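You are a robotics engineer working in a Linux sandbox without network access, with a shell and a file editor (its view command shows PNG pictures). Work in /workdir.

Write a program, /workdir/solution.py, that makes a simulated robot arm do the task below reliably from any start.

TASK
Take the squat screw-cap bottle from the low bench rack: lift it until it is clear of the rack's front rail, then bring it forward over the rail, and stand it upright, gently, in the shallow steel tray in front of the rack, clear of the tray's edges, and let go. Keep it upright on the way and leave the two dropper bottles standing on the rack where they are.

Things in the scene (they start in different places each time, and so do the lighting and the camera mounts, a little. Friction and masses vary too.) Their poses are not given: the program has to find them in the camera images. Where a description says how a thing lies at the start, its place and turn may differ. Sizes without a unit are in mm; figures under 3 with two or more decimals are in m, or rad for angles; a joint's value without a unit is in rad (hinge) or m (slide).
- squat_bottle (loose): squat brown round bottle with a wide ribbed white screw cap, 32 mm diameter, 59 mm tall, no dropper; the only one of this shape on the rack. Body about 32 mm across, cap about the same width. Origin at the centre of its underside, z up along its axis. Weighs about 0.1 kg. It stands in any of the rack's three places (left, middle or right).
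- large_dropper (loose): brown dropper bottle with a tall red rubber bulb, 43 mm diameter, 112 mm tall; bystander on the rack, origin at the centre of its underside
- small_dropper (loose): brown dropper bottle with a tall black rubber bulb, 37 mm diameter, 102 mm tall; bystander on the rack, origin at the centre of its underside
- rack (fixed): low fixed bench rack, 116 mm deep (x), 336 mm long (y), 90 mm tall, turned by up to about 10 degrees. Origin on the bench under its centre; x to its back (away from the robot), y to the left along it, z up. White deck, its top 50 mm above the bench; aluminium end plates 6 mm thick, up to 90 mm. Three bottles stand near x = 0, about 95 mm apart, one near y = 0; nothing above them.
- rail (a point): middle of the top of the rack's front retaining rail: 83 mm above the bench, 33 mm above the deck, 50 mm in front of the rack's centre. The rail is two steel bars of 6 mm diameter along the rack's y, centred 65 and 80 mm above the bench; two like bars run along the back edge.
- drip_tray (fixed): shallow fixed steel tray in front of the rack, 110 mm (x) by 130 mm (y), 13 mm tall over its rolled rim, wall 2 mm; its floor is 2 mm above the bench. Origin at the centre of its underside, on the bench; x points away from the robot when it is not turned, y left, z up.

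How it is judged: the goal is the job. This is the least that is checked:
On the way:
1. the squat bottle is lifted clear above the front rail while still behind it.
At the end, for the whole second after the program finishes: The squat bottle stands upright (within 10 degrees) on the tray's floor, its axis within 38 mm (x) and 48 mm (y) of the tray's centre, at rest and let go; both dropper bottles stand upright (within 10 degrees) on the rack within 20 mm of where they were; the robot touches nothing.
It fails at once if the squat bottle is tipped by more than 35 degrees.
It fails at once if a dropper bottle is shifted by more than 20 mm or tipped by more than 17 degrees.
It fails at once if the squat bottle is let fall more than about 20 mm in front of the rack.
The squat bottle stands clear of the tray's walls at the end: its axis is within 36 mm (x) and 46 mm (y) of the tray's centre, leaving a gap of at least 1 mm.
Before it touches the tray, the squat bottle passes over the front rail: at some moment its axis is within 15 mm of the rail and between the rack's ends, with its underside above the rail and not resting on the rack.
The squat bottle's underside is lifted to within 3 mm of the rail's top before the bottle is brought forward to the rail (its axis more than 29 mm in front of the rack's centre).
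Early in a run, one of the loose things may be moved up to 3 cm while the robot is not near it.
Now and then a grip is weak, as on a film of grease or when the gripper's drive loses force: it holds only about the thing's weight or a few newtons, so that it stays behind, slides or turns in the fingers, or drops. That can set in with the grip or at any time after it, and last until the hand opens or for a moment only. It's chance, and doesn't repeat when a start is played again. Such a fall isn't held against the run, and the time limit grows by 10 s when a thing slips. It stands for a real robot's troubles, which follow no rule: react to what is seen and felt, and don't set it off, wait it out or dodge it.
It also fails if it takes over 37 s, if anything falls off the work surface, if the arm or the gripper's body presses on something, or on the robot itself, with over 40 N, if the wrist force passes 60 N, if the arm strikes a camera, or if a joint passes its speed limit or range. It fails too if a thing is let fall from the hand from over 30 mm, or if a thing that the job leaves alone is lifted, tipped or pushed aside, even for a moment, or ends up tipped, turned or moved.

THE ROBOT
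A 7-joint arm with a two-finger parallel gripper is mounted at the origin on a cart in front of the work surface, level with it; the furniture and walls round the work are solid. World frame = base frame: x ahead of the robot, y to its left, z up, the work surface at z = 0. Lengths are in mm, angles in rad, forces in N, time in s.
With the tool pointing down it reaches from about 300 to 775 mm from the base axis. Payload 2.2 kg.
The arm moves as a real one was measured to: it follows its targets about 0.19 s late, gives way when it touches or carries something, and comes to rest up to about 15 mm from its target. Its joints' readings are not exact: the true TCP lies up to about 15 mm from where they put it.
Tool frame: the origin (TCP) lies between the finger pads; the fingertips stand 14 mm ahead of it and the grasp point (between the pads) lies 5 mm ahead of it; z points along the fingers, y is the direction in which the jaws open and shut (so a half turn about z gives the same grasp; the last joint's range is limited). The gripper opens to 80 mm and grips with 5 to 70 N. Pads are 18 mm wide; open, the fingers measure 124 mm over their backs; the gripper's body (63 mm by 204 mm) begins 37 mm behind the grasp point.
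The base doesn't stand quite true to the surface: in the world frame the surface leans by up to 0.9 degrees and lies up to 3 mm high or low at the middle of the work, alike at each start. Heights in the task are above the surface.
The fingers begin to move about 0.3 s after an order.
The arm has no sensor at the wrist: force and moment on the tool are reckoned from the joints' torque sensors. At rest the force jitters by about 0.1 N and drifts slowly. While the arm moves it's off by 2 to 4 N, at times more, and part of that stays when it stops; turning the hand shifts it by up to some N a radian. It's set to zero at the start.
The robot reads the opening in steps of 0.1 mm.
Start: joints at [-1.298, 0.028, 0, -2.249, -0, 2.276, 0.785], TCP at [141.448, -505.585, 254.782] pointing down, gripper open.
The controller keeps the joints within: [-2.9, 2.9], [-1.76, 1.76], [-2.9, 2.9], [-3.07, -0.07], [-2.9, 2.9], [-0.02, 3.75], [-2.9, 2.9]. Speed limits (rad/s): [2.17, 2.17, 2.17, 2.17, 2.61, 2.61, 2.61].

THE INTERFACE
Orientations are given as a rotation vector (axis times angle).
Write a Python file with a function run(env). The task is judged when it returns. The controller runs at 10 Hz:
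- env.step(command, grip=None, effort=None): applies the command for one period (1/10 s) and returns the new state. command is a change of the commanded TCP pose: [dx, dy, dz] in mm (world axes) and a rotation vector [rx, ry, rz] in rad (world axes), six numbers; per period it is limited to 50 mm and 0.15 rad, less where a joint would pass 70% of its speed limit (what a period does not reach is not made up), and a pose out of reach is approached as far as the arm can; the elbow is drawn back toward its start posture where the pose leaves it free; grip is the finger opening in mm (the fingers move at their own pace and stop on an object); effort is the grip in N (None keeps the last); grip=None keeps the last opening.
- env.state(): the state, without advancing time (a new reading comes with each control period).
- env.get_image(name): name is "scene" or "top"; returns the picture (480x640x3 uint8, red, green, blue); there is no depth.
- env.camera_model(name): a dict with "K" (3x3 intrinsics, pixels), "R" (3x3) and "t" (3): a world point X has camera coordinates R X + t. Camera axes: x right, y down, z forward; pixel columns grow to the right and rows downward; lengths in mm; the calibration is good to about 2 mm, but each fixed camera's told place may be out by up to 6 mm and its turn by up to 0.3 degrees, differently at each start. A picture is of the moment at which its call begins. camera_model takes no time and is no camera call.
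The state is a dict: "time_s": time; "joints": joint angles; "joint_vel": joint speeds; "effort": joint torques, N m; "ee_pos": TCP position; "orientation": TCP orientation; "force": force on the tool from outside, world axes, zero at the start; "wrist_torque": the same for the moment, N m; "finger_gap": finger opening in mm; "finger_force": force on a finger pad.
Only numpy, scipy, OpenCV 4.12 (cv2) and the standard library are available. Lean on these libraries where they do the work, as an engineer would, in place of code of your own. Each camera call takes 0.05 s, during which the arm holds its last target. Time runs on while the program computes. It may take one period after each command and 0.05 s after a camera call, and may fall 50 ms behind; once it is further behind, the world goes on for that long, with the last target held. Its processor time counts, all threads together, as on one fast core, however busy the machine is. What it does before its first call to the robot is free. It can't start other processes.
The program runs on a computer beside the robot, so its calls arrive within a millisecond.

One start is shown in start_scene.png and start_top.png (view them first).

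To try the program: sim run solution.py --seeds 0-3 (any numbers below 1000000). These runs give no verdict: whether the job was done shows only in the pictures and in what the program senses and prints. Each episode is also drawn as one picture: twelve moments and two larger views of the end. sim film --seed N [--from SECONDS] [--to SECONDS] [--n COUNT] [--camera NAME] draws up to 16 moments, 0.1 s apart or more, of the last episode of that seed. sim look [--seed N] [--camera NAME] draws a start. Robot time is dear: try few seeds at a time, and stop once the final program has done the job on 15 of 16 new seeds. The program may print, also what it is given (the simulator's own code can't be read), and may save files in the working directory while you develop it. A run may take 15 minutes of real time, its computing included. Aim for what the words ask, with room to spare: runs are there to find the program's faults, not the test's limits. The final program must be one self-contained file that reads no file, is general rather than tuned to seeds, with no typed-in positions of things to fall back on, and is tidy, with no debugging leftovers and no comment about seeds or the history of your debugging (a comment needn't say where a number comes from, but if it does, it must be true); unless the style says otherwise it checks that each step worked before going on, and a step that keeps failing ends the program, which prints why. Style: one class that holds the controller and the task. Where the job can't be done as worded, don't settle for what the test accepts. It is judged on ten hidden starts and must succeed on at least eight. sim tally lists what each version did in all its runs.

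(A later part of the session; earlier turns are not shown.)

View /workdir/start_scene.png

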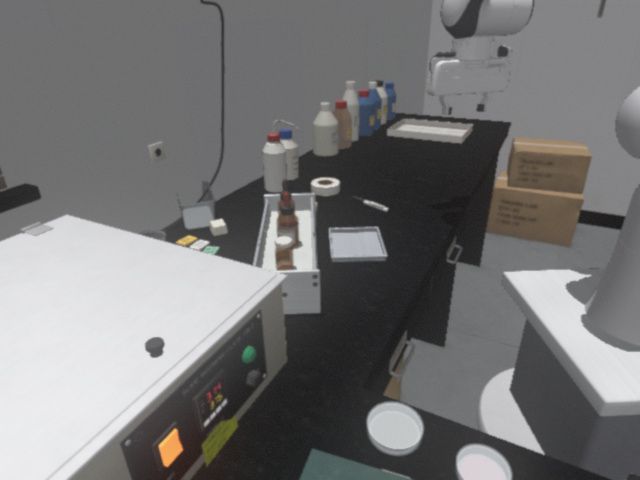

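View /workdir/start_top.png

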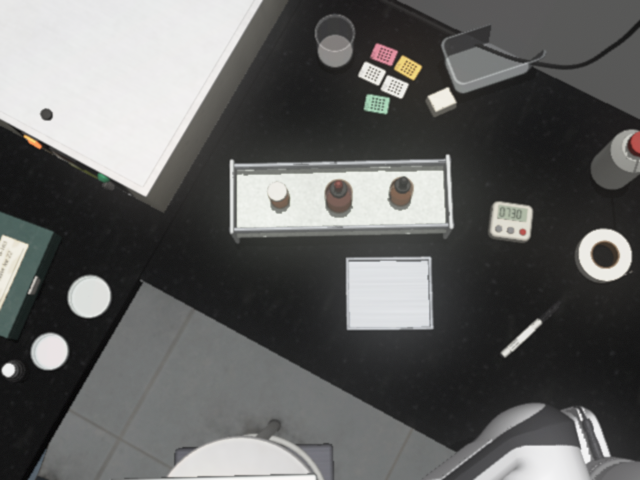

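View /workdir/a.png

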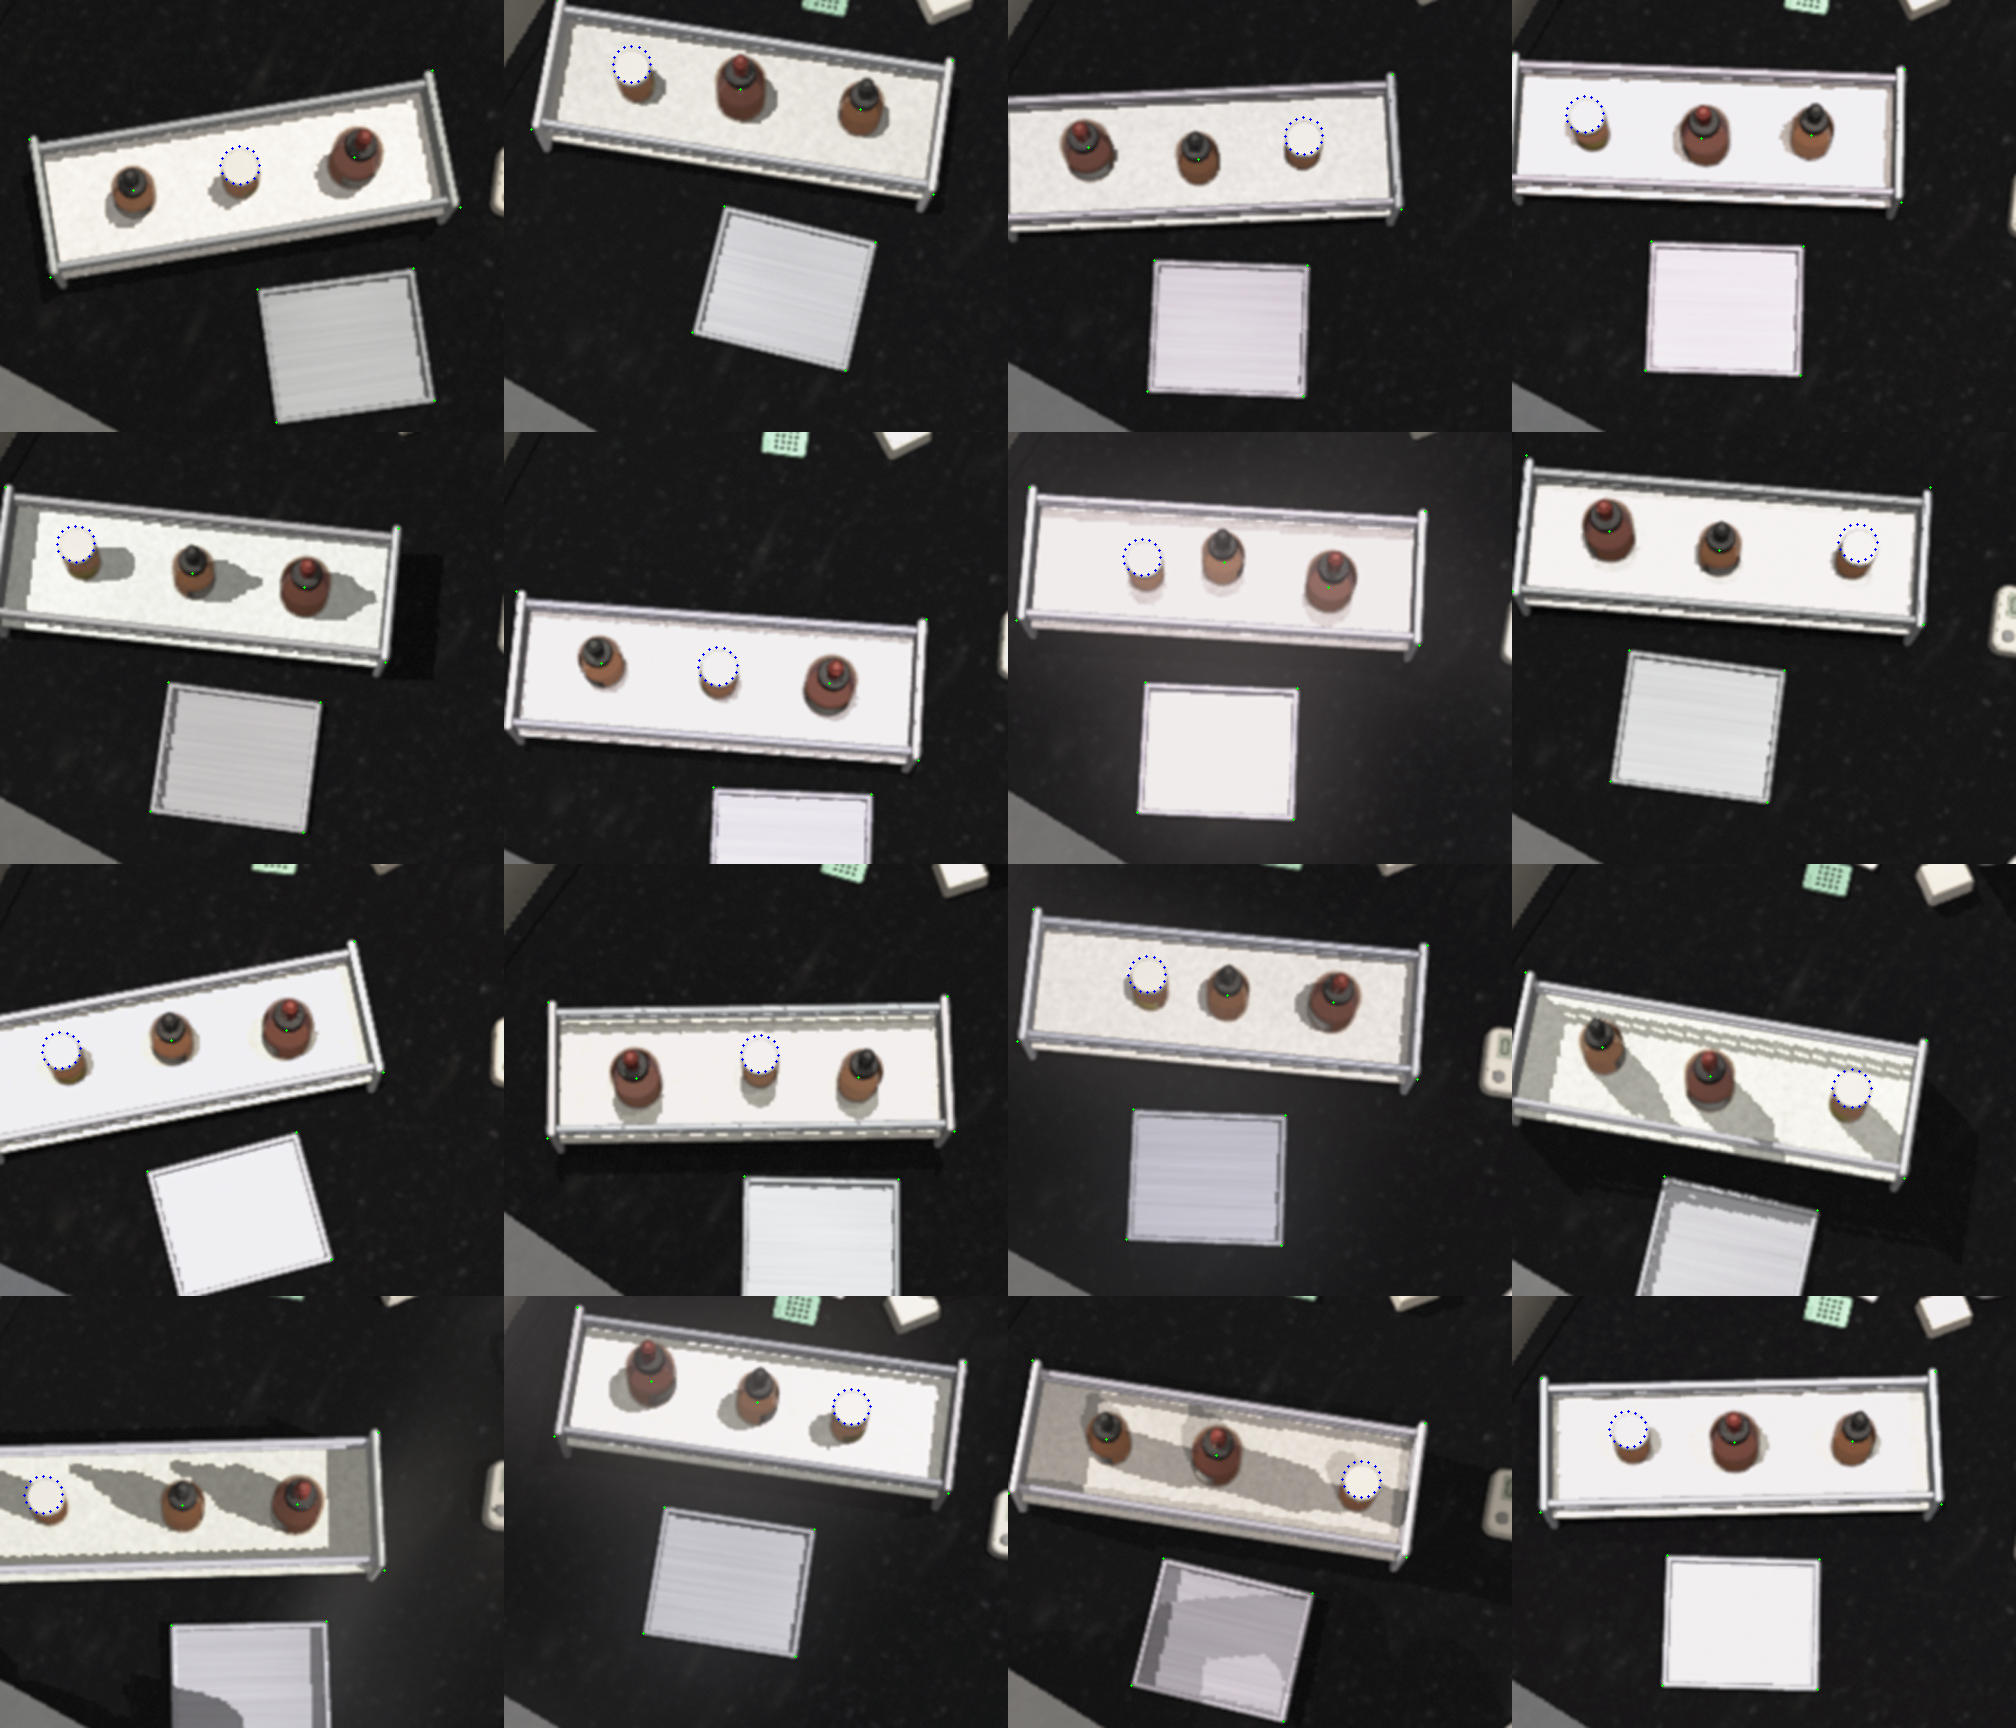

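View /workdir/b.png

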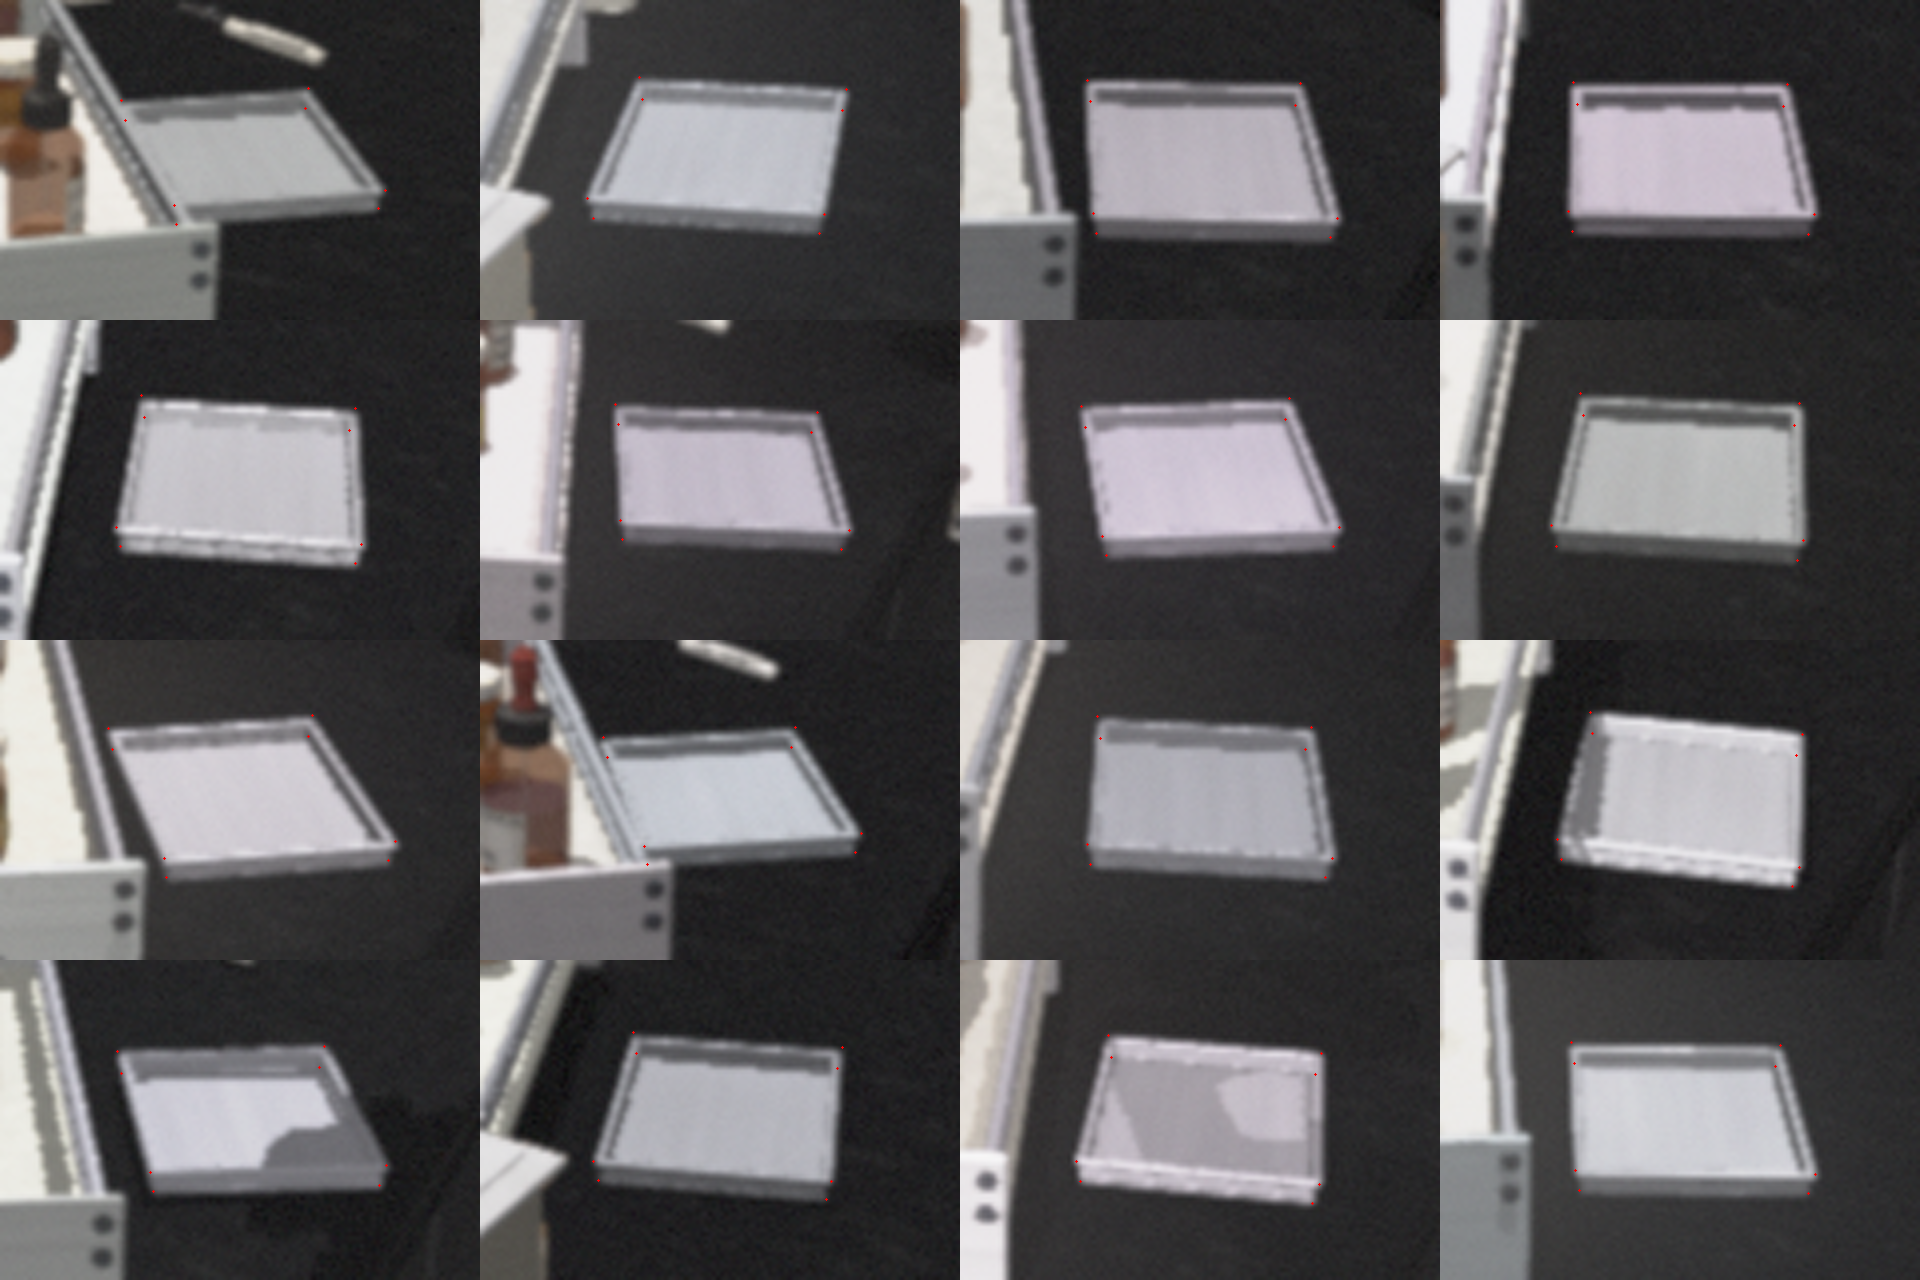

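```bash
cd /workdir; mkdir -p logs; cat > mk.sh <<'E'
cat solution.py > dev.py
cat >> dev.py <<'F'

_run=run
def run(env):
    import pickle,time,os
    log=[];shots=[]
    class W:
        def __getattr__(s,n): return getattr(env,n)
        def step(s,*a,**k):
            r=env.step(*a,**k); log.append((r,T.goal.copy(),T.offset.copy())); return r
        def get_image(s,n):
            im=env.get_image(n); shots.append((n,im,env.state(),T.offset.copy(),'')); return im
    T=BottleTransfer(W())
    sf=T.set_fingers
    def snap(tag): shots.append(('scene',env.get_image('scene'),env.state(),T.offset.copy(),tag))
    def sf2(o):
        snap('before'); sf(o); snap('after')
    T.set_fingers=sf2
    try: T.run()
    except (Failure,Retry) as e: T.say(f'stopped: {e}')
    fn='/workdir/logs/%d_%d.pkl'%(time.time()*1000,T.rack[0][0]); print(fn)
    pickle.dump(dict(log=log,shots=shots,cams=T.cameras,rack=T.rack,tray=T.tray),open(fn,'wb'))
F
E
sh mk.sh; sim run dev.py --seeds 0-2
```

```text
seed 0: ran (23.75 s)
  peaks (forces smoothed over 0.04 s; joint_speed as a share of its limit): {'wrist_N': 2.55, 'joint_speed': 0.56}
  printed:
      0.0 s  scene shift [-10.   0.   3.] 0.67
      0.0 s  bottle at [ 645.5 -109.5   50. ] 0.59
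      3.1 s  wrist [1. 0. 0.] 55.16
      3.1 s  fingers [-1.00866938  0.12129586 -7.99799184] 0.72
      3.1 s  hand found [-1.   0.1 -8. ] from its reported place
      3.1 s  bottle at [ 645.5 -109.5   50. ] 0.59
      7.0 s  wrist [ 3. -3.  0.] 50.97
     10.1 s  at grasp [ 1.8 -0.3 -0. ]
     11.1 s  gripped 29.4 mm with 30 N
     18.1 s  set down -2.6 mm from the expected height
     22.4 s  bottle at [ 477.  -230.6    2. ] 0.37
     22.4 s  done: the bottle stands at [1. 5.] in the tray
    /workdir/logs/1799217789308_624.pkl
seed 1: stopped at 37.00 s: out of time (37.0 s)
  peaks (forces smoothed over 0.04 s; joint_speed as a share of its limit): {'wrist_N': 14.22, 'joint_speed': 0.52}
  printed:
      0.0 s  scene shift [9. 0. 0.] 0.56
      0.0 s  bottle at [ 525.5 -218.7   50. ] 0.60
      2.6 s  wrist [-6.  7.  0.] 59.28
      2.6 s  fingers [ -7.89411135  -1.3165117  -11.99790827] 0.60
      2.6 s  hand found [ -7.9   5.7 -12. ] from its reported place
      2.6 s  bottle at [ 525.5 -218.7   50. ] 0.60
      6.5 s  wrist [ 2. -2.  0.] 52.15
      9.5 s  at grasp [ 1.6 -0.4  0. ]
     10.4 s  gripped 28.4 mm with 30 N
     17.6 s  set down -2.0 mm from the expected height
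     21.6 s  bottle at [ 566.5 -325.7   50. ] 0.32
     26.4 s  wrist [2. 1. 0.] 51.90
     27.7 s  the hand met something on its way down
     30.8 s  bottle at [ 568.5 -329.7   50. ] 0.32
     35.6 s  wrist [2. 0. 0.] 52.92
     36.9 s  the hand met something on its way down
seed 2: ran (23.25 s)
  peaks (forces smoothed over 0.04 s; joint_speed as a share of its limit): {'wrist_N': 3.47, 'joint_speed': 0.37}
  printed:
      0.0 s  scene shift [-7.  0. -5.] 0.49
      0.0 s  bottle at [594.5 -79.8  50. ] 0.64
      3.0 s  wrist [2. 1. 0.] 43.60
      3.0 s  fingers [-0.9863698   0.14570559 -9.00032469] 0.73
      3.0 s  hand found [-1.   1.1 -9. ] from its reported place
      3.0 s  bottle at [594.5 -79.8  50. ] 0.64
      7.5 s  wrist [ 4. -2.  0.] 53.75
     10.3 s  at grasp [ 1.2 -0.2  0. ]
     11.2 s  gripped 29.2 mm with 29 N
     17.7 s  set down -3.0 mm from the expected height
     21.9 s  bottle at [ 423.  -199.5    2. ] 0.57
     21.9 s  done: the bottle stands at [-3.  7.] in the tray
    /workdir/logs/1799217794031_570.pkl
seed 0 drawn, picture: /workdir/pics/film_20_0.png
seed 1 drawn, picture: /workdir/pics/film_20_1.png
seed 2 drawn, picture: /workdir/pics/film_20_2.png
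3 run
```

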